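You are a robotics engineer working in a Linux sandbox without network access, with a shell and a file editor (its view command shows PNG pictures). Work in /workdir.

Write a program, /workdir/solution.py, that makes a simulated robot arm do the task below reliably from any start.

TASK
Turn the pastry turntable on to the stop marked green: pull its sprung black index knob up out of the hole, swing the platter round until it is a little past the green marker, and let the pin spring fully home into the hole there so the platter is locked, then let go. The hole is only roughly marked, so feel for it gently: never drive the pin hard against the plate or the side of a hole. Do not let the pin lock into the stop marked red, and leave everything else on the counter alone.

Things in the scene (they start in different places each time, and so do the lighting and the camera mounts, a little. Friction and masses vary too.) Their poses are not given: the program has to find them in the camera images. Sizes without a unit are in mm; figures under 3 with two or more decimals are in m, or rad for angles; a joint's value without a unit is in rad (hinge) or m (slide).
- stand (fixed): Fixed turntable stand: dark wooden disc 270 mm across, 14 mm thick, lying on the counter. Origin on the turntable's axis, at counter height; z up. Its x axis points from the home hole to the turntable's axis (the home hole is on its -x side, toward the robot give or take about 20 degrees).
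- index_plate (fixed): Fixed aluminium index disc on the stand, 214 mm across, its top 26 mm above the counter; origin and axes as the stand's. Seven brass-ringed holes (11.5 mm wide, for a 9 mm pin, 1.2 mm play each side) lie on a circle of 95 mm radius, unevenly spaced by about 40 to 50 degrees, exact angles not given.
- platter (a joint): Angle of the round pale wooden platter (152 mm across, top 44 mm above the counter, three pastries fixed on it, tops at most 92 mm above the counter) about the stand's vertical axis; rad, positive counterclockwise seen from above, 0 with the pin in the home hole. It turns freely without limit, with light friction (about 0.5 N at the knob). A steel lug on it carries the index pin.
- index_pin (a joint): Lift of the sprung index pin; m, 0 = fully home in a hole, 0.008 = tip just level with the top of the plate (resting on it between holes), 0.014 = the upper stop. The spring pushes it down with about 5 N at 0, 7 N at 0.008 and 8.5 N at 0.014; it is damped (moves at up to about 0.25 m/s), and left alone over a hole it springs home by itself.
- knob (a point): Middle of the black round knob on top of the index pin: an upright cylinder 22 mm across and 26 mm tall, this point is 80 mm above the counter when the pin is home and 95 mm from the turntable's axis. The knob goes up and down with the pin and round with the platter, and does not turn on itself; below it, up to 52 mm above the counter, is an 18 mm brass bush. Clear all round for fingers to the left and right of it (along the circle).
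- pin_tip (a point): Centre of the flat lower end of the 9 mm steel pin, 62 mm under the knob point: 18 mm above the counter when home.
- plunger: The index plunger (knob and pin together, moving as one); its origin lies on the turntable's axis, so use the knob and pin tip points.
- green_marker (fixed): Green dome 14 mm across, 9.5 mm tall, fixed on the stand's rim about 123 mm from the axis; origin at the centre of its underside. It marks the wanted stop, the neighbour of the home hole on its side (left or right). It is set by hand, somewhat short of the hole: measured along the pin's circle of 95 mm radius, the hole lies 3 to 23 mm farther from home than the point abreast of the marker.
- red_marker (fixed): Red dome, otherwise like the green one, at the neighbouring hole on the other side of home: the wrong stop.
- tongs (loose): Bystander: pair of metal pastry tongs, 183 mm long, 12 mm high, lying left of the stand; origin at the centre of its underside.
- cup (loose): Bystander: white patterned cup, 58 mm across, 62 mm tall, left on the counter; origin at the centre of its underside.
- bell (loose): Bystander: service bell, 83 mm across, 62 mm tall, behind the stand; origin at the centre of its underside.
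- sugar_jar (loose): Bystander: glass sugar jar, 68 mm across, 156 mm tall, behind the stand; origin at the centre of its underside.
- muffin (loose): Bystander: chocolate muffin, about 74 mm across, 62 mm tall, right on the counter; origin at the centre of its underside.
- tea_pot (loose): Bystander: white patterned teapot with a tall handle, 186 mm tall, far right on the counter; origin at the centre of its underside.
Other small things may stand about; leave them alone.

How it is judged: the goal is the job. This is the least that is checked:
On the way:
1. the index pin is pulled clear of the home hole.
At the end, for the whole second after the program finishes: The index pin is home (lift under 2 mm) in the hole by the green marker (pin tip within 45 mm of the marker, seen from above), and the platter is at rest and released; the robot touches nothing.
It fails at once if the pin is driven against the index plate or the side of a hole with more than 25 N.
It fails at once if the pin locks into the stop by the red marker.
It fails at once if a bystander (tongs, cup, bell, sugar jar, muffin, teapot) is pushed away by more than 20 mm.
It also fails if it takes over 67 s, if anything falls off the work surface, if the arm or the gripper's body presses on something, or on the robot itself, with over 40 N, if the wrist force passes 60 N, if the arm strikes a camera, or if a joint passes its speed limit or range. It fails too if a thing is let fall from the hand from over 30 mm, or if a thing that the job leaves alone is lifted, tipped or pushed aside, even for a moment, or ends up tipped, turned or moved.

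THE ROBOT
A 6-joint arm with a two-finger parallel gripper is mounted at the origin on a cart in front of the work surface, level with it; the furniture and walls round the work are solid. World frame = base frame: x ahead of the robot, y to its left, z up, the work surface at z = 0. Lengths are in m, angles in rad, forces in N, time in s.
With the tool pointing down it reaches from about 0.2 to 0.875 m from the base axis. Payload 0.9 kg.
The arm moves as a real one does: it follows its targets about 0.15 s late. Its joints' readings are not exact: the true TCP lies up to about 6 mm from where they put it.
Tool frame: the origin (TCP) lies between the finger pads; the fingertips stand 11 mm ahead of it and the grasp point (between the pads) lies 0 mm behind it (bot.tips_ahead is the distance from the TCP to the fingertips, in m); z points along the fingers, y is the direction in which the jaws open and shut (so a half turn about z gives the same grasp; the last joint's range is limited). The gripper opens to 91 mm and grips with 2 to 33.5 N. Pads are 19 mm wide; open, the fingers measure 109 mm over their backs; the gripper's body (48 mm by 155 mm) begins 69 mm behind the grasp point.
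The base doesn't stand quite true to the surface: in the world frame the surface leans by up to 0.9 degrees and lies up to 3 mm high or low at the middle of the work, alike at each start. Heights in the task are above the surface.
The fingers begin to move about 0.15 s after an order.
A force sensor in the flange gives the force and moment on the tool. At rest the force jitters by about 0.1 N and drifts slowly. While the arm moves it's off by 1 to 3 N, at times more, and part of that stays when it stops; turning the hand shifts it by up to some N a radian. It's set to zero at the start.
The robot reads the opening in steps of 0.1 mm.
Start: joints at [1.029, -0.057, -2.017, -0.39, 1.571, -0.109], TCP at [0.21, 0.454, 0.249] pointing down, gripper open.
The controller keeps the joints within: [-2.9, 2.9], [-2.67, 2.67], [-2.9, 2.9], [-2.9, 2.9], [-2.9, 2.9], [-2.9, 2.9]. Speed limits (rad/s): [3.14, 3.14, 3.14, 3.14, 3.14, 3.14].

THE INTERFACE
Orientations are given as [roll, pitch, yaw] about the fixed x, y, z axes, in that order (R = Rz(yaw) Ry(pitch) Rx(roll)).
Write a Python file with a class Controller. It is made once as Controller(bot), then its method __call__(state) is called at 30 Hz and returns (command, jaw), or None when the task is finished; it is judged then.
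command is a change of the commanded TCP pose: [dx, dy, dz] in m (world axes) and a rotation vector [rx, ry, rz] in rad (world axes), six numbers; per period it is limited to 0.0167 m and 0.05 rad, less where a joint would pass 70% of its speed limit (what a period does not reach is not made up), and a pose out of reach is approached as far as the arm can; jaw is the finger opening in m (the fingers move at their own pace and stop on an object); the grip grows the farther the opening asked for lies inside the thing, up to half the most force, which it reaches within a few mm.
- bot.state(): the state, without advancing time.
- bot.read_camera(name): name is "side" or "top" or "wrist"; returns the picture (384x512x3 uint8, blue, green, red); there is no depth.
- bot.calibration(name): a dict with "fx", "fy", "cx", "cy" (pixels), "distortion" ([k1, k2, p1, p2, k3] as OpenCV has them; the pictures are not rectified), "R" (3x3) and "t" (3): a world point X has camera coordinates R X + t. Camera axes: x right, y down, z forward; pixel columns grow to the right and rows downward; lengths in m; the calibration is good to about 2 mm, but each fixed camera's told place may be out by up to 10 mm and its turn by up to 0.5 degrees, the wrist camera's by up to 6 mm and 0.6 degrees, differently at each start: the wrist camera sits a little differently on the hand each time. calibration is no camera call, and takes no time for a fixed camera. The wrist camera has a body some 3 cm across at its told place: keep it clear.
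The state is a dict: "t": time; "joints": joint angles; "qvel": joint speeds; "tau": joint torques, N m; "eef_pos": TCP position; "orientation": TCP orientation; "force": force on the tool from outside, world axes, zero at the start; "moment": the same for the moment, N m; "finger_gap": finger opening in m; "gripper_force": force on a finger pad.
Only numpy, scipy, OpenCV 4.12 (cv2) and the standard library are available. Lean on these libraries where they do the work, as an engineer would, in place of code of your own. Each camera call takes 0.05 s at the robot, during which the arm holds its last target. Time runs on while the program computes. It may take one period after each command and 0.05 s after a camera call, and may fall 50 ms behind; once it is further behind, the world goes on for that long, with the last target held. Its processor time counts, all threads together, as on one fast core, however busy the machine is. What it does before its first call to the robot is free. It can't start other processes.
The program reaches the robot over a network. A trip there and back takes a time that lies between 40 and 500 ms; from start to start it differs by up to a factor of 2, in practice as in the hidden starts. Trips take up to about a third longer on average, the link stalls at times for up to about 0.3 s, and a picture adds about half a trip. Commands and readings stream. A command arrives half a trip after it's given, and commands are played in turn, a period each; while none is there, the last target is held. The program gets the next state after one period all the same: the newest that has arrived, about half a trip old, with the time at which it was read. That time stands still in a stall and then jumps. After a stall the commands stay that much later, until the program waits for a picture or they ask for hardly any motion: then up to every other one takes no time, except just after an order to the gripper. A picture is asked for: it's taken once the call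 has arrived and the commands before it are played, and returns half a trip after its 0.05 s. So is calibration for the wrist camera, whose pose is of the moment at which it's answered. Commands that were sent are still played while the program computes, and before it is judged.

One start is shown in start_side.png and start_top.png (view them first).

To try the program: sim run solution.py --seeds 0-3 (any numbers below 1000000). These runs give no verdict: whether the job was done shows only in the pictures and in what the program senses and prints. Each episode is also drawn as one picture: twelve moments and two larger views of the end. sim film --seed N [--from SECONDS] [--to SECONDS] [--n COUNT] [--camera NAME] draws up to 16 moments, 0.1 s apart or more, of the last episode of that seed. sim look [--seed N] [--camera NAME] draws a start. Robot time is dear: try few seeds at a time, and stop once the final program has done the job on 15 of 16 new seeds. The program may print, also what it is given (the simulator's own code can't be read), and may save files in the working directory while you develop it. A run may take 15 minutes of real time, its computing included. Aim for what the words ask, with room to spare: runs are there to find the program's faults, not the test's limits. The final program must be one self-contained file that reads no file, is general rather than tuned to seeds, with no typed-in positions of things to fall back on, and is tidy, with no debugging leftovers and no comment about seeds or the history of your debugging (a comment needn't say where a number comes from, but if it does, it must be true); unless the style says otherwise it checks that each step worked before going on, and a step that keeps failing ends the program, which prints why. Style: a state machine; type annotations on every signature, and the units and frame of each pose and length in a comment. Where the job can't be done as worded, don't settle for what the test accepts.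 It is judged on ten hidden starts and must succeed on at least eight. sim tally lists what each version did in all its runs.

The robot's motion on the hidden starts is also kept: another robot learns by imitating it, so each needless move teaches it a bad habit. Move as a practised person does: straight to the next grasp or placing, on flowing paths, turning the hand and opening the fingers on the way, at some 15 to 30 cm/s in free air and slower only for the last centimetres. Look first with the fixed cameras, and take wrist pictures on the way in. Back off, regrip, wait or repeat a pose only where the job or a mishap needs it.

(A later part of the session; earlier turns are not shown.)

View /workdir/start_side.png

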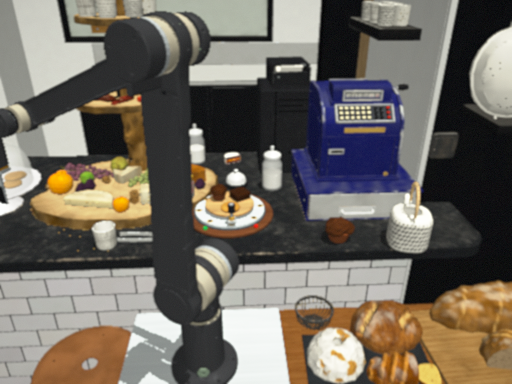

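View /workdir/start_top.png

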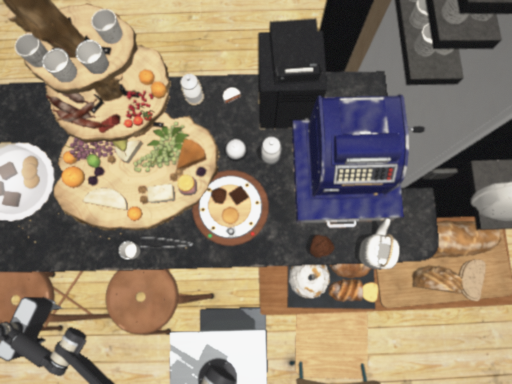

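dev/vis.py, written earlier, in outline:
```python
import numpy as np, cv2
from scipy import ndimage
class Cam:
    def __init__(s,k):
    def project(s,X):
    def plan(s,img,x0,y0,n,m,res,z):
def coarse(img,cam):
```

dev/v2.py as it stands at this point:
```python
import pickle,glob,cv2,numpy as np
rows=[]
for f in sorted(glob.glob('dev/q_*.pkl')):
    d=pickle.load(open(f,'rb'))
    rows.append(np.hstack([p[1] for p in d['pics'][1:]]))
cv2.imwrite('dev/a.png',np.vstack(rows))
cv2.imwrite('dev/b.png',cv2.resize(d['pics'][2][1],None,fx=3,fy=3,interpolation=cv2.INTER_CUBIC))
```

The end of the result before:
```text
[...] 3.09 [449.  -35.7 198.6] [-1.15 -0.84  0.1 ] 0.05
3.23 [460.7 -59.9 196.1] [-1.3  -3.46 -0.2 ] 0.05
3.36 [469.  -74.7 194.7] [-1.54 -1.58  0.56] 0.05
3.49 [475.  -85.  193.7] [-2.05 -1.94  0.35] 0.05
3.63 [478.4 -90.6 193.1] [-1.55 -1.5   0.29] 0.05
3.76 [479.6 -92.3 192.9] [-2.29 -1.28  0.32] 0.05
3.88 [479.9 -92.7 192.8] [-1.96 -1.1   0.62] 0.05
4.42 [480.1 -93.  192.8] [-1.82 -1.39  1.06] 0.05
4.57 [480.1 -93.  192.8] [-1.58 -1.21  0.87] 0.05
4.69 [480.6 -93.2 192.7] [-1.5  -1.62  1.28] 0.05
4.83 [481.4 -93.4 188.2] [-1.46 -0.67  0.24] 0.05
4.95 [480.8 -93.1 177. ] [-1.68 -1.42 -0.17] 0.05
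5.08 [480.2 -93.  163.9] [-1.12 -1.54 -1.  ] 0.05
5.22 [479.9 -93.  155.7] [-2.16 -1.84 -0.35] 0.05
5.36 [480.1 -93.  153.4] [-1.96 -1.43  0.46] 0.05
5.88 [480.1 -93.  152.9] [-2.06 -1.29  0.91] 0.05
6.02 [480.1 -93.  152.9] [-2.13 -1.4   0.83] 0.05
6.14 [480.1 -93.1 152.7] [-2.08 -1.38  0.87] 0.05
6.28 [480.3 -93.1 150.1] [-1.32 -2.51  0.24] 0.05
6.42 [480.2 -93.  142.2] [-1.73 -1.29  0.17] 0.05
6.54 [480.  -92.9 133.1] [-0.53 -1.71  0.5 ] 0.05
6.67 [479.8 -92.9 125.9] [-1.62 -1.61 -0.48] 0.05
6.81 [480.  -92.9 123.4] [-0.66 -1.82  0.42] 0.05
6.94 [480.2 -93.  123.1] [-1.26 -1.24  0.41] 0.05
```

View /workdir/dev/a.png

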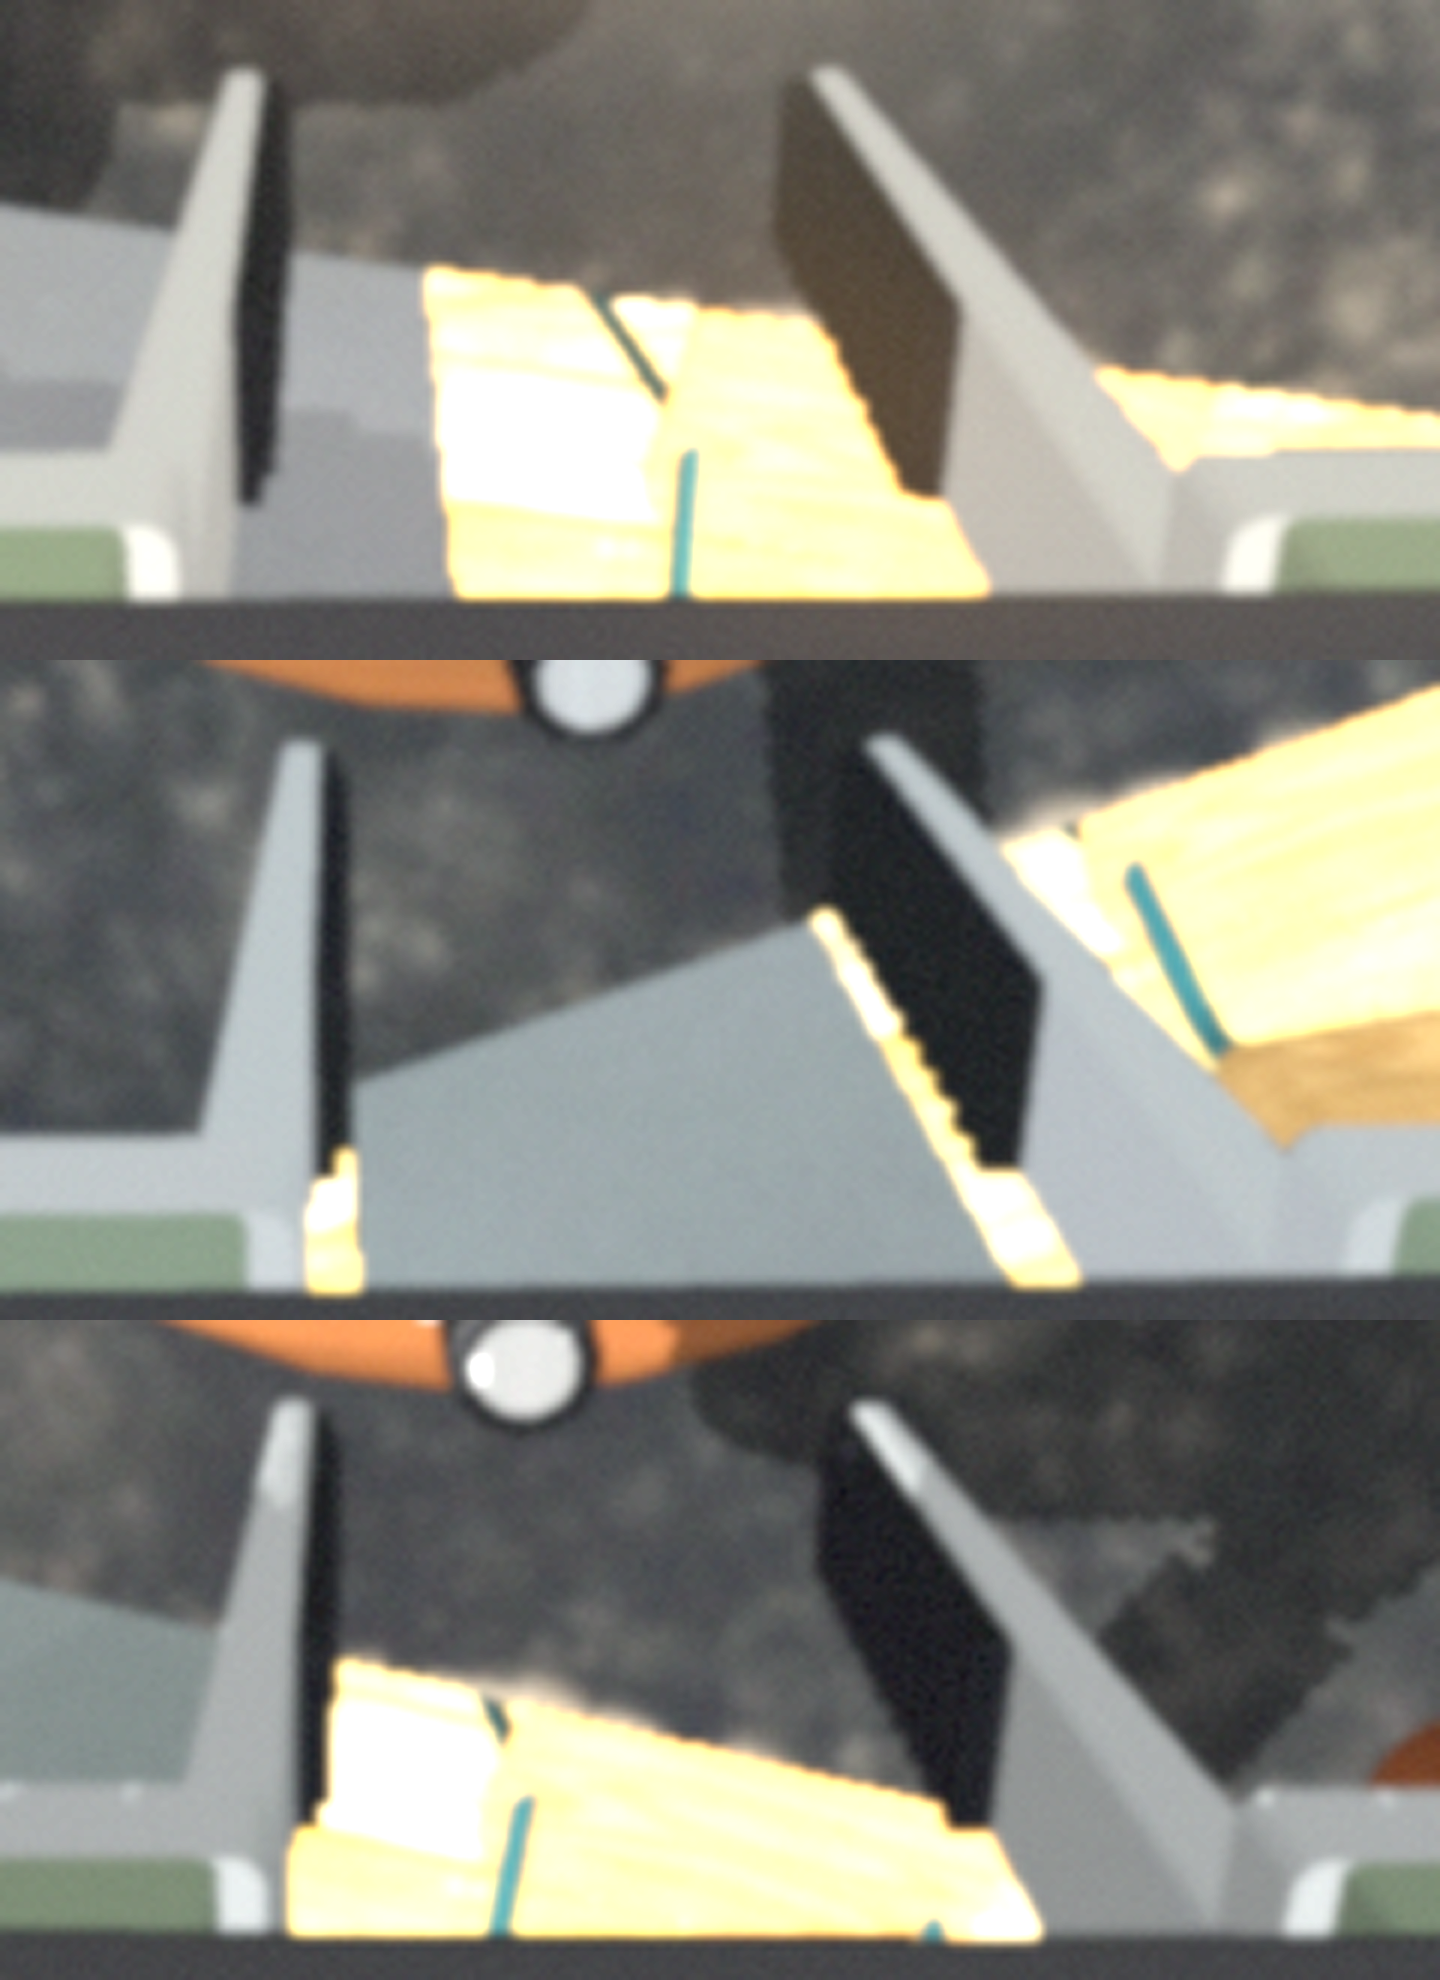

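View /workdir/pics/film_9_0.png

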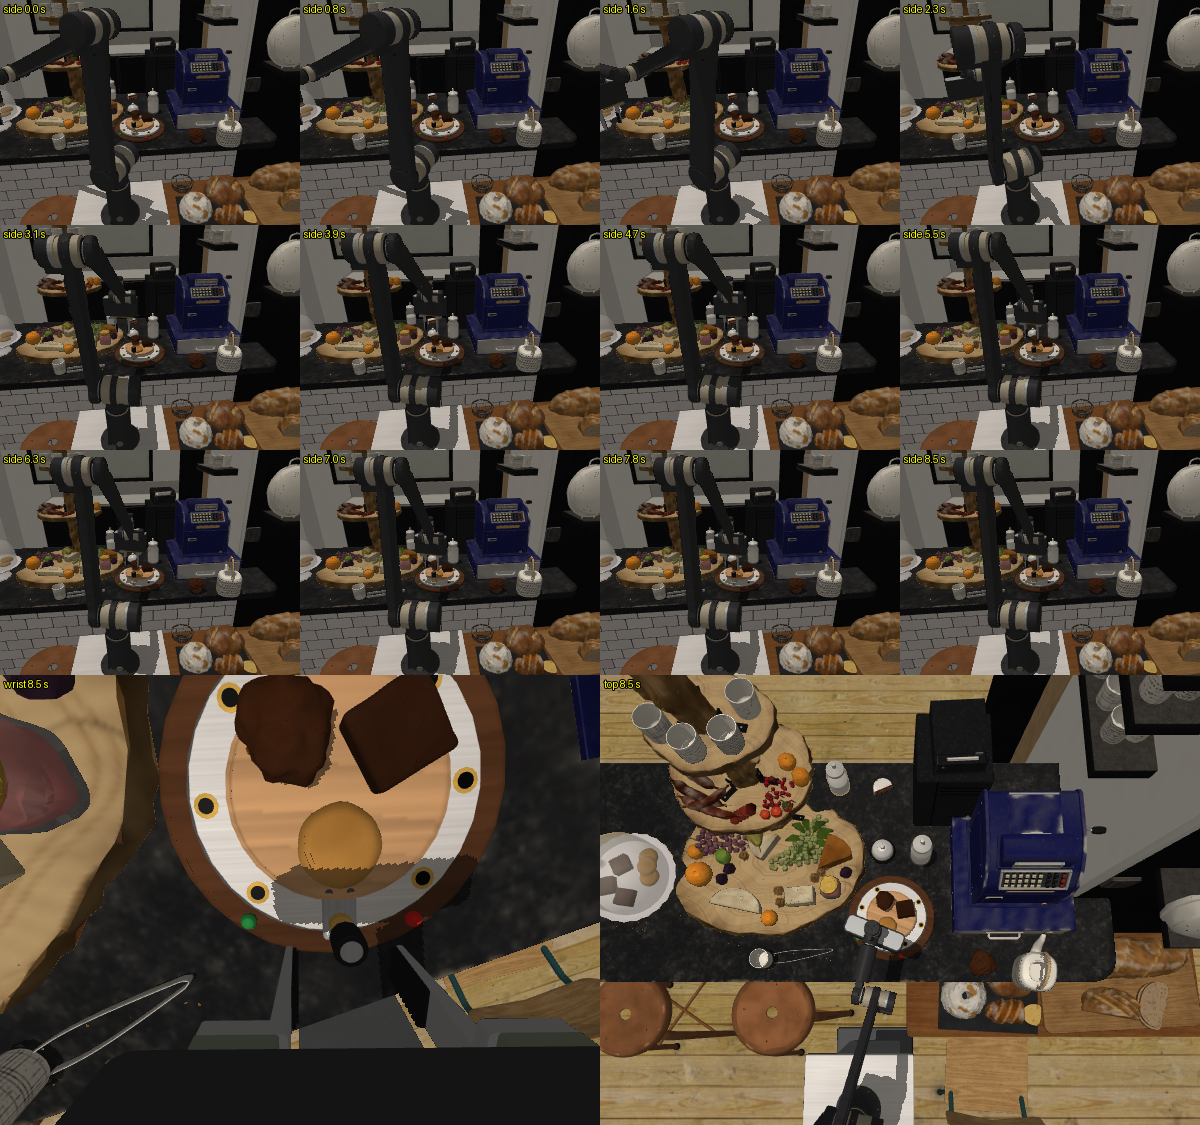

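```bash
cd /workdir; cat > dev/v4.py <<'E'
import pickle,glob,cv2,numpy as np
rows=[]
for f in sorted(glob.glob('dev/p_*.pkl')):
    im=pickle.load(open(f,'rb'))['wrist'][0]
    x=np.hstack([cv2.resize(im[225:325,a:a+w],None,fx=5,fy=5,interpolation=cv2.INTER_CUBIC) for a,w in((170,60),(355,90))])
    rows.append(np.clip(x*1.6,0,255).astype(np.uint8))
cv2.imwrite('dev/a.png',np.vstack([np.hstack(rows[i:i+2]) for i in (0,2,4)]))
E
python dev/v4.py
```

View /workdir/dev/a.png

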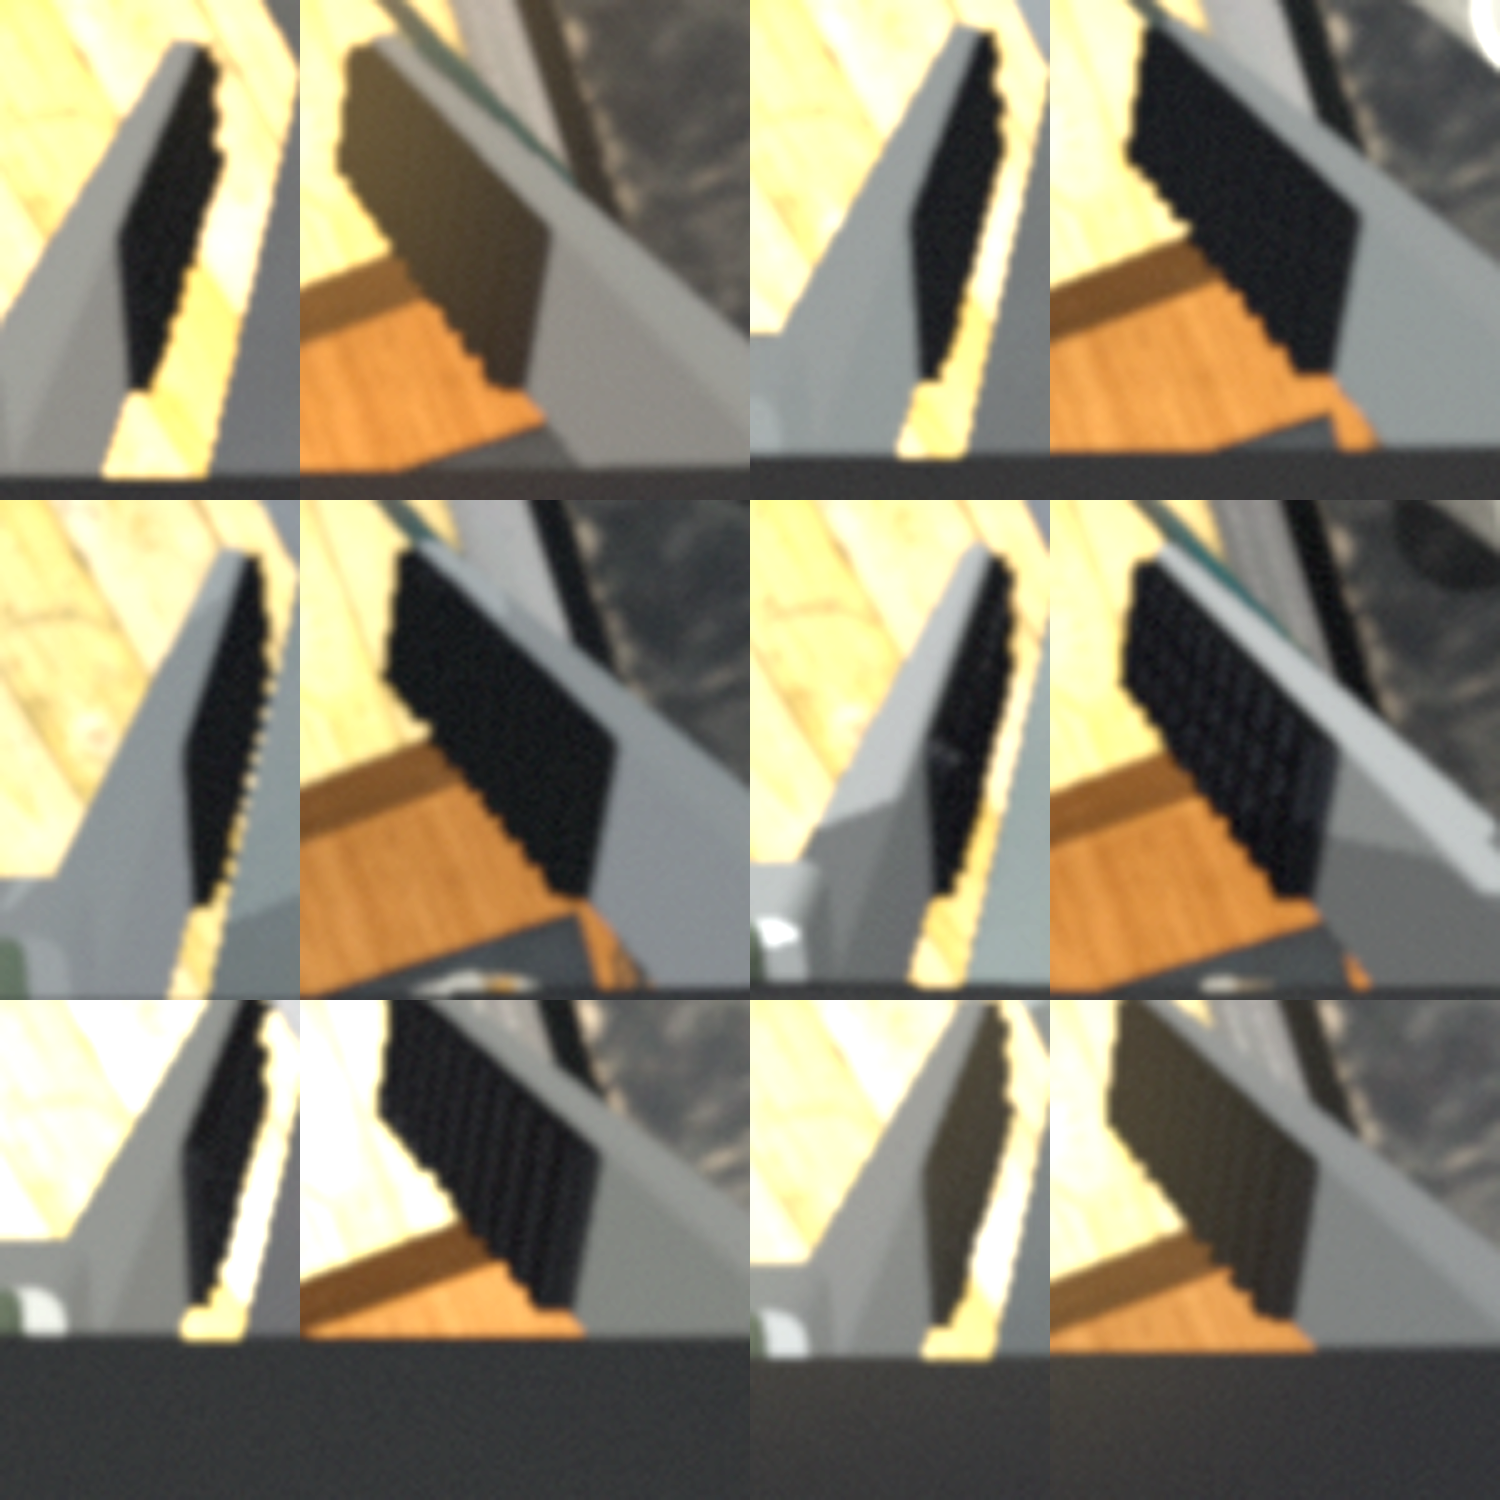

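```bash
cd /workdir; cat > dev/pad.py <<'E'
import pickle,glob,cv2,numpy as np,sys
sys.path.insert(0,'dev')
from vis import Cam
from scipy import ndimage,optimize
from scipy.spatial.transform import Rotation as Ro
def outline(m,gap,n=8):
    w1,w2,z1,z2,th=m; P=[];D=[]
    for s in(-1,1):
        g=gap/2
        V=np.array([[w1,g+th,z1],[w1,g,z1],[-w1,g,z1],[-w2,g,z2],[-w2,g+th,z2],[w2,g+th,z2]])*[1,s,1]
        for i,k in enumerate((2,6,12,2,8,12)):
            a,b=V[i],V[(i+1)%6]
            for u in (np.arange(k)+1)/(k+1): P.append(a+(b-a)*u);D.append((b-a)*s)
    return np.array(P),np.array(D)
def camof(k,st,x):
    c=Cam(k);R=Ro.from_euler('xyz',st['orientation']).as_matrix()
    pos=R.T@(-c.R.T@c.t-st['eef_pos'])+x[:3]; c.R=c.R@R@Ro.from_rotvec(x[3:]).as_matrix().T; c.t=-c.R@pos; return c
def samp(g,uv): return ndimage.map_coordinates(g,[uv[...,1],uv[...,0]],order=1,mode='nearest')
def normals(c,P,D):
    t=c.project(P+D*.01)-c.project(P); t/=np.linalg.norm(t,axis=1,keepdims=True); return np.c_[-t[:,1],t[:,0]]
def init(g,k,st,m):
    P,D=outline(m,st['finger_gap']);c=camof(k,st,np.zeros(6));N=normals(c,P,D)
    a=np.arange(-.009,.0091,.00075); G=np.stack(np.meshgrid(a,a,a[::4]),-1).reshape(-1,3)
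    uv=c.project(P[None]-G[:,None]); L=np.log(g+10)
    s=np.minimum(samp(L,uv+2*N)-samp(L,uv-2*N),.5).mean(1); return np.r_[G[s.argmax()],0,0,0],s.max()
def edges(g,c,P,D):
    N=normals(c,P,D);uv=c.project(P);o=np.arange(-3,3.01,.1)
    q=uv[:,None]+o[None,:,None]*N[:,None]; d=samp(g,q+.7*N[:,None])-samp(g,q-.7*N[:,None])
    return uv+o[d.argmax(1)][:,None]*N,N
data=[]
for f in sorted(glob.glob('dev/p_*.pkl')):
    d=pickle.load(open(f,'rb')); data.append((*d['wrist'],d['state']))
for f in sorted(glob.glob('dev/q_*.pkl')):
    d=pickle.load(open(f,'rb')); data.append(d['pics'][0][1:]);data.append(d['pics'][2][1:])
G=[cv2.GaussianBlur(d[0].astype(np.float32).mean(2),(0,0),.7) for d in data]
m=np.array([.006,.0095,.011,-.03,.0025]); 
for outer in range(3):
  X=[init(g,d[1],d[2],m) for g,d in zip(G,data)]; print([round(x[1],2) for x in X]); X=np.array([x[0] for x in X])
  for it in range(5):
    E=[edges(g,camof(d[1],d[2],x),*outline(m,d[2]['finger_gap'])) for g,d,x in zip(G,data,X)]
    def res(v):
        mm=np.r_[v[:2],.011,v[2:4]]; r=[]
        for d,x,(e,N) in zip(data,v[4:].reshape(-1,6),E):
            r+= [((camof(d[1],d[2],x).project(outline(mm,d[2]['finger_gap'])[0])-e)*N).sum(1),x/np.r_[[.004]*3,[.005]*3]]
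        return np.concatenate(r)
    s=optimize.least_squares(res,np.r_[m[[0,1,3,4]],X.ravel()],loss='soft_l1',f_scale=.5,x_scale=1e-3,max_nfev=8)
    m=np.r_[s.x[:2],.011,s.x[2:4]];X=s.x[4:].reshape(-1,6)
  print(m,np.median(abs(s.fun)))
print(np.round(X*1e3,1))
rows=[]
for d,x in list(zip(data,X))[4:10]:
    im=np.clip(cv2.resize(d[0][210:320,180:440],None,fx=3,fy=3)*1.6,0,255).astype(np.uint8)
    for p in camof(d[1],d[2],x).project(outline(m,d[2]['finger_gap'])[0]): cv2.circle(im,tuple(np.round((p-[180,210])*3+1).astype(int)),1,(0,0,255),-1)
    rows.append(im)
cv2.imwrite('dev/a.png',np.vstack([np.hstack(rows[i:i+2]) for i in (0,2,4)]))
E
time python dev/pad.py
```

View /workdir/dev/a.png

```text
[np.float32(0.48), np.float32(0.48), np.float32(0.5), np.float32(0.49), np.float32(0.5), np.float32(0.48), np.float32(0.48), np.float32(0.44), np.float32(0.5), np.float32(0.45), np.float32(0.49), np.float32(0.47)]
[ 0.00844712  0.00857382  0.011      -0.02997403  0.00243717] 0.29548718174318567
[np.float32(0.49), np.float32(0.5), np.float32(0.5), np.float32(0.5), np.float32(0.5), np.float32(0.49), np.float32(0.49), np.float32(0.46), np.float32(0.5), np.float32(0.46), np.float32(0.5), np.float32(0.47)]
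[ 0.0084462   0.00856716  0.011      -0.02995595  0.00244144] 0.2969629883859022
[np.float32(0.49), np.float32(0.5), np.float32(0.5), np.float32(0.5), np.float32(0.5), np.float32(0.49), np.float32(0.49), np.float32(0.46), np.float32(0.5), np.float32(0.46), np.float32(0.5), np.float32(0.47)]
[ 0.0084443   0.00856722  0.011      -0.02995114  0.00244237] 0.29360070651439807
[[ 1.9  3.6  3.8 -6.5  1.3 -3.9]
 [-0.5 -0.5  5.3 -6.6  1.1 -2.6]
 [ 2.8 -2.7  4.5 -9.8  1.2 -2.8]
 [ 3.9 -0.7  2.1  0.2  2.5 -9.1]
 [-4.3 -1.5  0.4 -2.   0.1 -7.2]
 [-1.3  0.1 -1.5 -4.7 -0.3  1. ]
 [ 1.9  3.6  3.9 -6.6  1.2 -3.9]
 [ 2.2  4.3  3.7 -3.6  1.2  0.3]
 [ 2.8 -2.6  4.4 -9.4  1.4 -2.4]
 [ 3.1 -2.   4.2 -6.6  2.2  3. ]
 [ 3.9 -0.8  2.1 -0.   2.3 -9.6]
 [ 4.1 -0.4  1.9  1.9  1.5 -8.7]]

real	0m37.298s
user	0m53.743s
sys	0m0.720s
```

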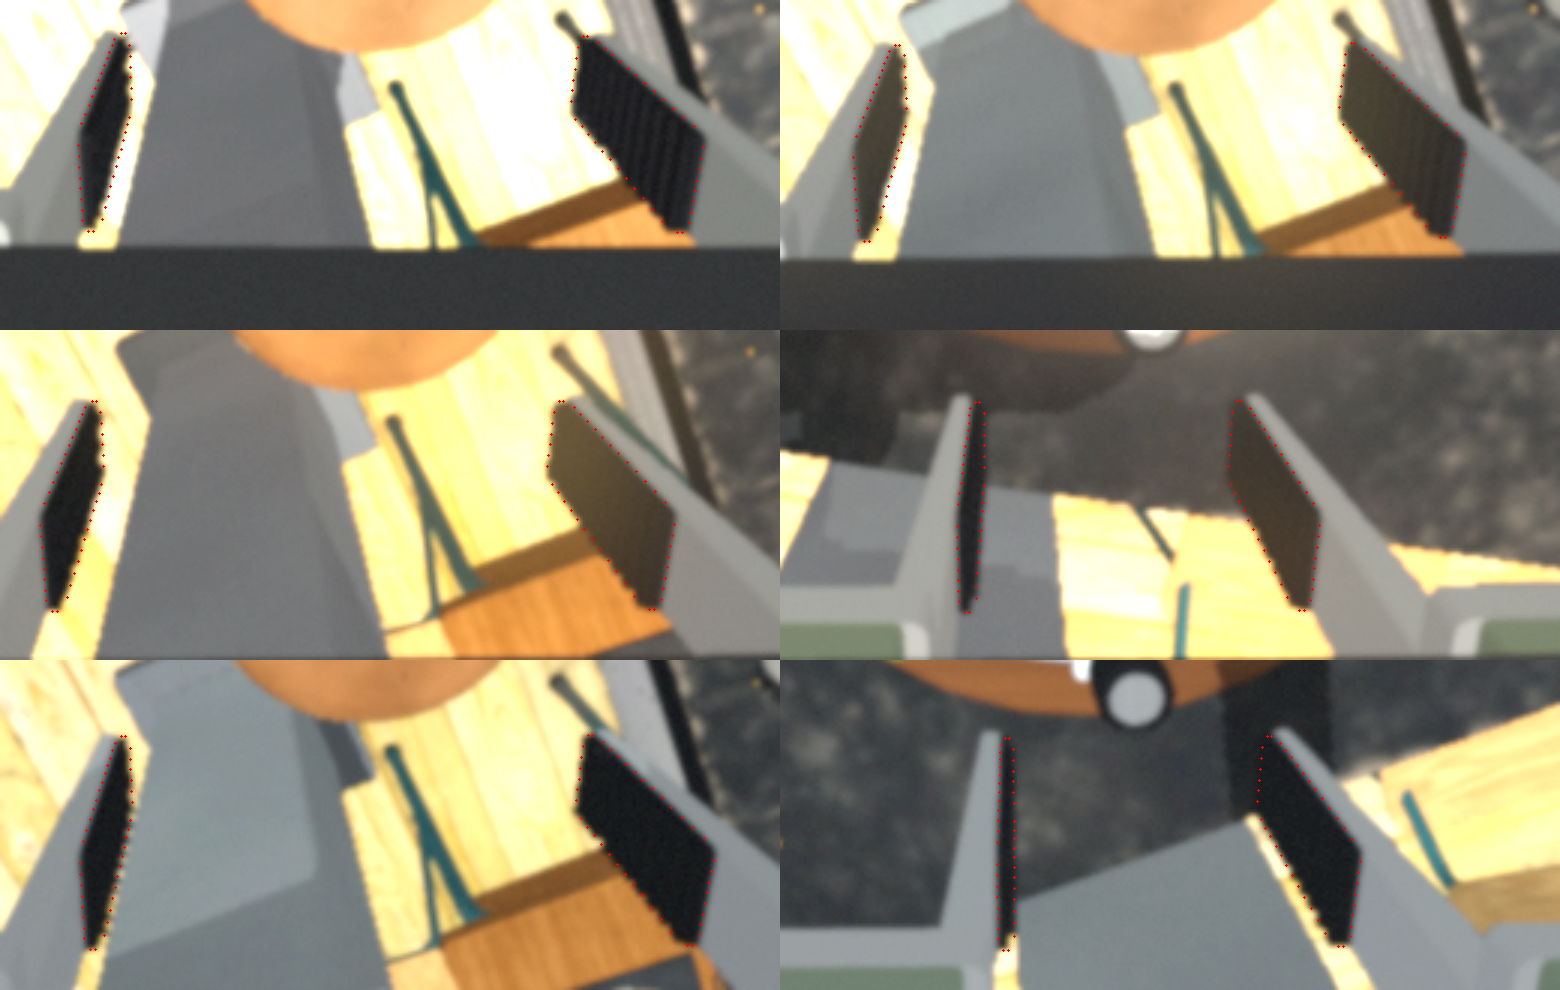

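```bash
cd /workdir; cat > dev/head.py <<'E'
"""Turn the pastry turntable on to the stop marked green.

The top camera finds the turntable and its markers. The wrist camera, first calibrated
against the finger pads, measures the knob and the holes from just above the knob. The hand
then pulls the knob up, swings it round to just short of the hole, rests the pin on the plate
and slides it on until the force sensor feels it dip, lowers it home and lets go.

Lengths are in m, angles in rad, forces in N and times in s. Frames: "world" is the robot's
base frame and "tool" the TCP's. A "bearing" is an angle about the turntable's axis,
counterclockwise from above, 0 on the axis's -x (world) side; it is also the yaw of a hand
whose jaws close along the pin's circle there.
"""
from __future__ import annotations

from collections import deque
from dataclasses import dataclass, replace
from enum import Enum, auto
from typing import Any, Callable, Generator, Iterator

import cv2
import numpy as np
from scipy import ndimage, optimize
from scipy.spatial.transform import Rotation

Array = np.ndarray
Reading = dict[str, Any]
Command = tuple[Array, float]  # change of the TCP's pose (m, rad; world axes), jaw opening (m)

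# The turntable (m; heights above the counter, radii from its axis).
PLATE_TOP = 0.026
PIN_CIRCLE = 0.095
PLATE_RING = (0.084, 0.104)  # radii between which the aluminium plate shows
STAND_RING = (0.111, 0.132)  # radii between which the wooden stand shows
MARKER_HEIGHT = 0.019
HOLE_RADIUS = 0.00575
HOLE_PAST_MARKER = (0.003, 0.023)  # along the pin's circle
KNOB_MIDDLE = 0.080
KNOB_WIDTH = 0.022
CAP_HEIGHT = 0.0935  # the pale disc on top of the knob
CAP_RADIUS = 0.0075

# The black finger pads as the wrist camera sees them (m, tool frame).
PAD_HALF_WIDTH = 0.0085
PAD_THICKNESS = 0.0024
PAD_FRONT, PAD_REAR = 0.011, -0.030


class StepFailed(Exception):
    """A step did not work; the message says why."""


# ---------------------------------------------------------------------------- vision


@dataclass(frozen=True)
class Camera:
    """A pinhole camera with radial distortion, placed in the world or the tool frame."""

    focal: Array  # px
    principal: Array  # px
    radial: Array  # k1, k2, k3
    position: Array  # m
    rotation: Rotation  # camera axes to that frame's axes

    @staticmethod
    def from_calibration(told: dict[str, Any]) -> Camera:
        """The camera in the world frame."""
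        rotation = Rotation.from_matrix(told["R"]).inv()
        return Camera(np.array([told["fx"], told["fy"]]), np.array([told["cx"], told["cy"]]),
                      np.asarray(told["distortion"])[[0, 1, 4]],
                      -rotation.apply(np.array(told["t"])), rotation)

    def moved(self, rotation: Rotation, shift: Array) -> Camera:
        """The camera in the frame in which a point x (m) of its present one is at R x + shift."""
        return replace(self, position=rotation.apply(self.position) + shift,
                       rotation=rotation * self.rotation)

    def project(self, points: Array) -> Array:
        """Pixels (..., 2) of points (..., 3; m). Far quicker on grids than cv2.projectPoints."""
        local = (points - self.position) @ self.rotation.as_matrix()
        x, y = local[..., 0] / local[..., 2], local[..., 1] / local[..., 2]
        r2 = x * x + y * y
        k1, k2, k3 = self.radial
        gain = 1 + r2 * (k1 + r2 * (k2 + r2 * k3))
        return np.stack([x * gain, y * gain], -1) * self.focal + self.principal

    def sample(self, image: Array, points: Array) -> Array:
        """The image's values at a grid of points (rows, columns, 3; m)."""
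        pixels = self.project(points).astype(np.float32)
        return cv2.remap(image.astype(np.float32), pixels, None, cv2.INTER_LINEAR)


@dataclass(frozen=True)
class Turntable:
    """Where the turntable and its stops are."""

    axis: Array  # x, y (m, world)
    counter: float  # z of the counter under it (m, world)
    home: float  # bearing of the home hole (rad)
    goal: float  # bearing of the green marker, or of its hole once that is seen (rad)

    @property
    def sense(self) -> float:
        """+1 if the green stop lies counterclockwise from home, else -1."""
        return float(np.sign(self.goal - self.home))


def outward(bearing: float | Array) -> Array:
    """Unit vector (x, y; world) from the turntable's axis toward a bearing (rad)."""
    return -np.stack([np.cos(bearing), np.sin(bearing)], -1)


def bearing_of(offset: Array) -> Array:
    """Bearing (rad) of offsets (..., 2; m, world axes) from the turntable's axis."""
    return np.arctan2(-offset[..., 1], -offset[..., 0])


def level_grid(middle: Array, reach: float, step: float, z: float) -> Array:
    """Points (n, n, 3) of a level square round middle (x, y) at height z (all m, world)."""
    ticks = step * np.arange(-round(reach / step), round(reach / step) + 1)
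    return np.stack(np.meshgrid(middle[0] + ticks, middle[1] + ticks, [z], indexing="ij"), -1)[:, :, 0]


def radii(reach: float, step: float) -> Array:
    """Distance (m) of each cell of a square kernel from its middle."""
    n = round(reach / step)
    return step * np.hypot(*np.mgrid[-n:n + 1, -n:n + 1])


def peak(score: Array, grid: Array, allowed: Array) -> tuple[Array, float]:
    """The point (x, y; m) at which score is highest among allowed cells, and that score."""
    i, j = np.unravel_index(np.where(allowed, score, -np.inf).argmax(), score.shape)
    near = np.s_[max(i - 2, 0):i + 3, max(j - 2, 0):j + 3]
    weights = np.maximum(score[near] - np.median(score[near]), 1e-9)
    return np.average(grid[near][..., :2], axis=(0, 1), weights=weights), float(score[i, j])


def find_axis(image: Array, camera: Camera, middle: Array, reach: float) -> Array:
    """Axis (x, y) of the pale ring inside a brown one, within reach of middle (m, world)."""
    step = 0.003
    grid = level_grid(middle, reach + STAND_RING[1], step, PLATE_TOP)
    blue, green, red = cv2.split(camera.sample(image, grid))
    pale = np.minimum(np.minimum(blue, green), red) / 255
    brown = np.clip((red - blue) / (red + blue + 30), 0, 0.3) * (pale < 0.5)
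    r = radii(STAND_RING[1], step)
    plate, stand = ((r > inner) & (r < outer) for inner, outer in (PLATE_RING, STAND_RING))
    score = cv2.filter2D(pale - brown, -1, plate / plate.sum() - stand / stand.sum())
    axis, strength = peak(score, grid, np.abs(grid[..., :2] - middle).max(-1) <= reach)
    if strength < 0.35:
        raise StepFailed("the turntable is not to be seen")
    return axis


def find_markers(image: Array, camera: Camera, axis: Array) -> tuple[float, float]:
    """Bearings (rad) of the green and the red marker round axis (x, y; m, world)."""
    bearings = np.radians(np.arange(-100, 100, 0.5))
    rim = axis + np.arange(0.115, 0.132, 0.002)[:, None, None] * outward(bearings)
    blue, green, red = cv2.split(
        camera.sample(image, np.dstack([rim, np.full(rim.shape[:2], MARKER_HEIGHT)])))
    found = []
    for name, tint in ("green", green - np.maximum(red, blue)), ("red", red - 2 * green + blue):
        profile = ndimage.gaussian_filter1d(tint.max(0), 3)
        if profile.max() - np.median(profile) < 25:
            raise StepFailed(f"the {name} marker is not to be seen")
        found.append(float(bearings[profile.argmax()]))
    if not np.radians(45) < abs(found[0] - found[1]) < np.radians(110):
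        raise StepFailed("the markers seen are not two stops apart")
    return found[0], found[1]


def survey(image: Array, camera: Camera) -> Turntable:
    """The turntable, roughly, from the top camera: looked for wherever the arm can reach."""
    axis = find_axis(image, camera, np.array([0.55, 0.0]), 0.35)
    green, red = find_markers(image, camera, axis)
    return Turntable(axis, 0.0, (green + red) / 2, green)


def pad_outlines(gap: float) -> tuple[Array, Array]:
    """Points (m, tool frame) on the pads' outlines at a jaw opening gap (m), and the tangents."""
    w, face, back = PAD_HALF_WIDTH, gap / 2, gap / 2 + PAD_THICKNESS
    corners = np.array([[w, back, PAD_FRONT], [w, face, PAD_FRONT], [-w, face, PAD_FRONT],
                        [-w, face, PAD_REAR], [-w, back, PAD_REAR], [w, back, PAD_REAR]])
    points, tangents = [], []
    for side in (-1, 1):
        starts = corners * [1, side, 1]
        for a, b, count in zip(starts, np.roll(starts, -1, 0), (2, 6, 12, 2, 8, 12)):
            points.append(np.linspace(a, b, count + 2)[1:-1])
            tangents.append(np.tile(side * (b - a), (count, 1)))
    return np.vstack(points), np.vstack(tangents)


def calibrate_on_pads(image: Array, told: Camera, gap: float) -> Camera:
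    """Correct the wrist camera's told mount (tool frame) so that the pads' outlines fit."""
    grey = cv2.GaussianBlur(image.mean(2, dtype=np.float32), (0, 0), 0.7)
    points, tangents = pad_outlines(gap)
    along = told.project(points + 0.01 * tangents) - told.project(points)
    normals = along[:, ::-1] * [-1, 1] / np.linalg.norm(along, axis=1, keepdims=True)

    def rise(values: Array, pixels: Array, span: float) -> Array:
        """How much values grow across the outline, from span (px) inside to span outside."""
        inside, outside = (cv2.remap(values, (pixels + s * normals).astype(np.float32), None,
                                     cv2.INTER_LINEAR) for s in (-span, span))
        return outside - inside

    def corrected(error: Array) -> Camera:
        """The camera shifted by error[:3] (m) and turned by error[3:] (rad), tool axes."""
        return replace(told, position=told.position + error[:3],
                       rotation=Rotation.from_rotvec(error[3:]) * told.rotation)

    def misfit(error: Array, edges: Array) -> Array:
        """Distances (px) from the outline to the edges, then the error's size in its spreads."""
        distances = ((corrected(error).project(points) - edges) * normals).sum(1)
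        return np.r_[distances, error / np.repeat([0.004, 0.005], 3)]

    ticks = np.arange(-0.009, 0.0091, 0.001)
    shifts = np.stack(np.meshgrid(ticks, ticks, ticks[::3]), -1).reshape(-1, 3)
    contrast = rise(np.log(grey + 10), told.project(points - shifts[:, None]), 2.0)
    error = np.r_[shifts[np.minimum(contrast, 0.5).mean(1).argmax()], 0, 0, 0]
    offsets = np.arange(-3, 3.01, 0.1)
    for _ in range(3):
        pixels = corrected(error).project(points)
        steepest = rise(grey, pixels + offsets[:, None, None] * normals, 0.7).argmax(0)
        fit = optimize.least_squares(misfit, error, args=(pixels + offsets[steepest, None] * normals,),
                                     loss="soft_l1", f_scale=0.5, x_scale=1e-3, max_nfev=8)
        error = fit.x
    if np.median(np.abs(fit.fun)) > 0.8:
        raise StepFailed("the finger pads are not to be made out in the wrist picture")
    return corrected(error)


def disc_match(plan: Array, radius: float, surround: float, step: float) -> Array:
    """Correlation of each place in plan with a pale disc on a dark surround (radii in m)."""
    r = radii(surround, step)
    disc = cv2.GaussianBlur(np.clip((radius - r) / step + 0.5, 0, 1), (0, 0), 0.0008 / step)
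    score = cv2.matchTemplate(plan, disc.astype(np.float32), cv2.TM_CCOEFF_NORMED,
                              mask=(r <= surround).astype(np.float32))
    return np.pad(np.nan_to_num(score, posinf=0, neginf=0), len(r) // 2)


def find_holes(image: Array, camera: Camera, axis: Array) -> Array:
    """Middles (n, 2; m, world) of the holes in view round axis, taken to lie at PLATE_TOP."""
    step = 0.0007
    grid = level_grid(axis, 0.115, step, PLATE_TOP)
    # In red light the brass rings are as pale as the plate.
    score = disc_match(-camera.sample(image[..., 2], grid), HOLE_RADIUS, 0.0085, step)
    allowed = np.abs(np.linalg.norm(grid[..., :2] - axis, axis=-1) - PIN_CIRCLE) < 0.008
    labels, count = ndimage.label(allowed & (score > 0.8))
    return np.array([peak(score, grid, labels == n + 1)[0] for n in range(count)]).reshape(-1, 2)


def find_cap(image: Array, camera: Camera, near: Array, reach: float, z: float) -> tuple[Array, float]:
    """The knob's cap (x, y) within reach of near if it is at height z (m, world); its match."""
    step = 0.0005
    grid = level_grid(near, reach + KNOB_WIDTH / 2, step, z)
    score = disc_match(camera.sample(image.min(2), grid), CAP_RADIUS, 0.010, step)
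    return peak(score, grid, np.linalg.norm(grid[..., :2] - near, axis=-1) <= reach)


def measure(image: Array, camera: Camera, rough: Turntable) -> Turntable:
    """The turntable, exactly, from a wrist picture taken above the knob (camera: world frame)."""
    axis = find_axis(image, camera, rough.axis, 0.04)
    holes = find_holes(image, camera, axis)
    holes = holes[np.abs(bearing_of(holes - axis) - rough.home) > np.radians(25)]
    if len(holes) < 3:
        raise StepFailed("fewer than three holes are in view")
    circle = optimize.least_squares(
        lambda c: np.r_[np.linalg.norm(holes - c[:2], axis=1) - c[2], 0.03 * (c[2] - PIN_CIRCLE)],
        np.r_[axis, PIN_CIRCLE], loss="soft_l1", f_scale=0.0003, x_scale=1e-3)
    # The circle's apparent size tells how far below the camera the plate really is.
    scale, eye = PIN_CIRCLE / circle.x[2], camera.position
    counter = (scale - 1) * (PLATE_TOP - eye[2])
    axis, holes = (eye[:2] + scale * (p - eye[:2]) for p in (circle.x[:2], holes))

    knob, match = find_cap(image, camera, axis + PIN_CIRCLE * outward(rough.home), 0.025,
                           counter + CAP_HEIGHT)
    if match < 0.6 or abs(np.linalg.norm(knob - axis) - PIN_CIRCLE) > 0.005:
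        raise StepFailed("the knob is not to be seen on the holes' circle")
    home = float(bearing_of(knob - axis))
    bearings = bearing_of(holes - axis)
    past_marker = rough.sense * (bearings - rough.goal) * PIN_CIRCLE
    best = np.abs(past_marker - np.mean(HOLE_PAST_MARKER)).argmin()
    if not HOLE_PAST_MARKER[0] - 0.01 < past_marker[best] < HOLE_PAST_MARKER[1] + 0.01:
        raise StepFailed("no hole is to be seen by the green marker")
    DBG(holes=len(holes), res=np.round(circle.fun*1e3,2), match=match, kr=np.linalg.norm(knob - axis), past=past_marker[best], knob=knob)
    return Turntable(knob - PIN_CIRCLE * outward(home), counter, home, float(bearings[best]))
E
cat > dev/t1.py <<'E'
import pickle,glob,time
def DBG(**k): print('    ',k)
exec(open('dev/head.py').read())
np.set_printoptions(precision=4,suppress=True)
for f in sorted(glob.glob('dev/q_*.pkl')):
    d=pickle.load(open(f,'rb')); t=time.process_time()
    r=survey(d['top'][0],Camera.from_calibration(d['top'][1])); print(r,time.process_time()-t);t=time.process_time()
    _,im,k,st=d['pics'][0]; R=Rotation.from_euler('xyz',st['orientation'])
    told=Camera.from_calibration(k).moved(R.inv(),-R.inv().apply(st['eef_pos']))
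    m=calibrate_on_pads(im,told,st['finger_gap']); print(m.position-told.position,(m.rotation*told.rotation.inv()).as_rotvec(),time.process_time()-t)
    for _,im,k,st in d['pics'][1:]:
        t=time.process_time()
        T=measure(im,m.moved(Rotation.from_euler('xyz',st['orientation']),st['eef_pos']),r); print(T.axis,round(T.counter,4),round(T.home,4),round((T.goal-T.home)*95,2),time.process_time()-t)
E
python dev/t1.py
```

```text
Turntable(axis=array([ 0.5526, -0.0197]), counter=0.0, home=0.17889624832941878, goal=0.7853981633974483) 0.037906758000000096
[0.0019 0.0037 0.0039] [-0.0057  0.0015 -0.0036] 0.0669861850000002
     {'holes': 4, 'res': array([ 0.04, -0.04, -0.03,  0.03,  0.01]), 'match': 0.9875171780586243, 'kr': np.float64(0.09430757437278407), 'past': np.float64(0.02156472408999014), 'knob': array([ 0.4723, -0.0524])}
[ 0.5652 -0.0325] 0.0012 0.2112 76.12 0.07066352800000009
     {'holes': 4, 'res': array([-0.01,  0.01,  0.01, -0.01,  0.01]), 'match': 0.936398983001709, 'kr': np.float64(0.09348359861867614), 'past': np.float64(0.021543910274286527), 'knob': array([ 0.4731, -0.0518])}
[ 0.566  -0.0319] 0.0012 0.2113 76.09 0.06545359799999995
     {'holes': 4, 'res': array([ 0.  , -0.  , -0.  ,  0.  ,  0.01]), 'match': 0.9028076529502869, 'kr': np.float64(0.09333566435608741), 'past': np.float64(0.021532215205453696), 'knob': array([ 0.4731, -0.0517])}
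[ 0.5661 -0.0319] 0.001 0.2096 76.24 0.07507517600000013
Turntable(axis=array([ 0.5632, -0.0928]), counter=0.0, home=-0.38397243543875254, goal=-0.9948376736367679) 0.03185617500000015
[ 0.0029 -0.0025  0.0045] [-0.0089  0.0013 -0.0018] 0.05114853399999997
     {'holes': 5, 'res': array([-0.02,  0.05,  0.  , -0.07,  0.04,  0.01]), 'match': 0.9506740570068359, 'kr': np.float64(0.09509269802028975), 'past': np.float64(0.005841503329367891), 'knob': array([ 0.4723, -0.0619])}
[ 0.5618 -0.0937] 0.0014 -0.3418 -67.88 0.06710702400000002
     {'holes': 5, 'res': array([ 0.04,  0.03, -0.05, -0.09,  0.07,  0.01]), 'match': 0.9887681603431702, 'kr': np.float64(0.09441833952548404), 'past': np.float64(0.005791951004259779), 'knob': array([ 0.4729, -0.0624])}
[ 0.5624 -0.0942] 0.0013 -0.3417 -67.84 0.06778896000000012
     {'holes': 5, 'res': array([-0.03,  0.01,  0.03,  0.01, -0.02,  0.01]), 'match': 0.9903832674026489, 'kr': np.float64(0.09408531913468589), 'past': np.float64(0.005918147422466427), 'knob': array([ 0.473 , -0.0623])}
[ 0.5625 -0.0942] 0.0009 -0.3418 -67.96 0.06790257900000007
Turntable(axis=array([ 0.5707, -0.0682]), counter=0.0, home=0.26616271092913524, goal=0.8290313946973066) 0.03167652199999993
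[ 0.0038 -0.0006  0.0021] [ 0.0002  0.0027 -0.0087] 0.04819635999999994
     {'holes': 5, 'res': array([ 0.02, -0.  , -0.02, -0.  ,  0.01,  0.01]), 'match': 0.9918347597122192, 'kr': np.float64(0.09456932010608682), 'past': np.float64(0.019210617723351465), 'knob': array([ 0.4744, -0.0946])}
[ 0.5669 -0.0732] 0.0012 0.2275 76.36 0.06729406500000001
     {'holes': 5, 'res': array([ 0.05,  0.01, -0.1 , -0.03,  0.06,  0.01]), 'match': 0.9598338007926941, 'kr': np.float64(0.09434027571790303), 'past': np.float64(0.019162979260929327), 'knob': array([ 0.4743, -0.0939])}
[ 0.567  -0.0728] 0.0011 0.224 76.64 0.06708198700000012
     {'holes': 4, 'res': array([ 0.01, -0.01, -0.  ,  0.  ,  0.01]), 'match': 0.9873911142349243, 'kr': np.float64(0.09425537640684663), 'past': np.float64(0.019159654802638627), 'knob': array([ 0.4742, -0.094 ])}
[ 0.5668 -0.0727] 0.0009 0.2261 76.44 0.06968853899999972
```

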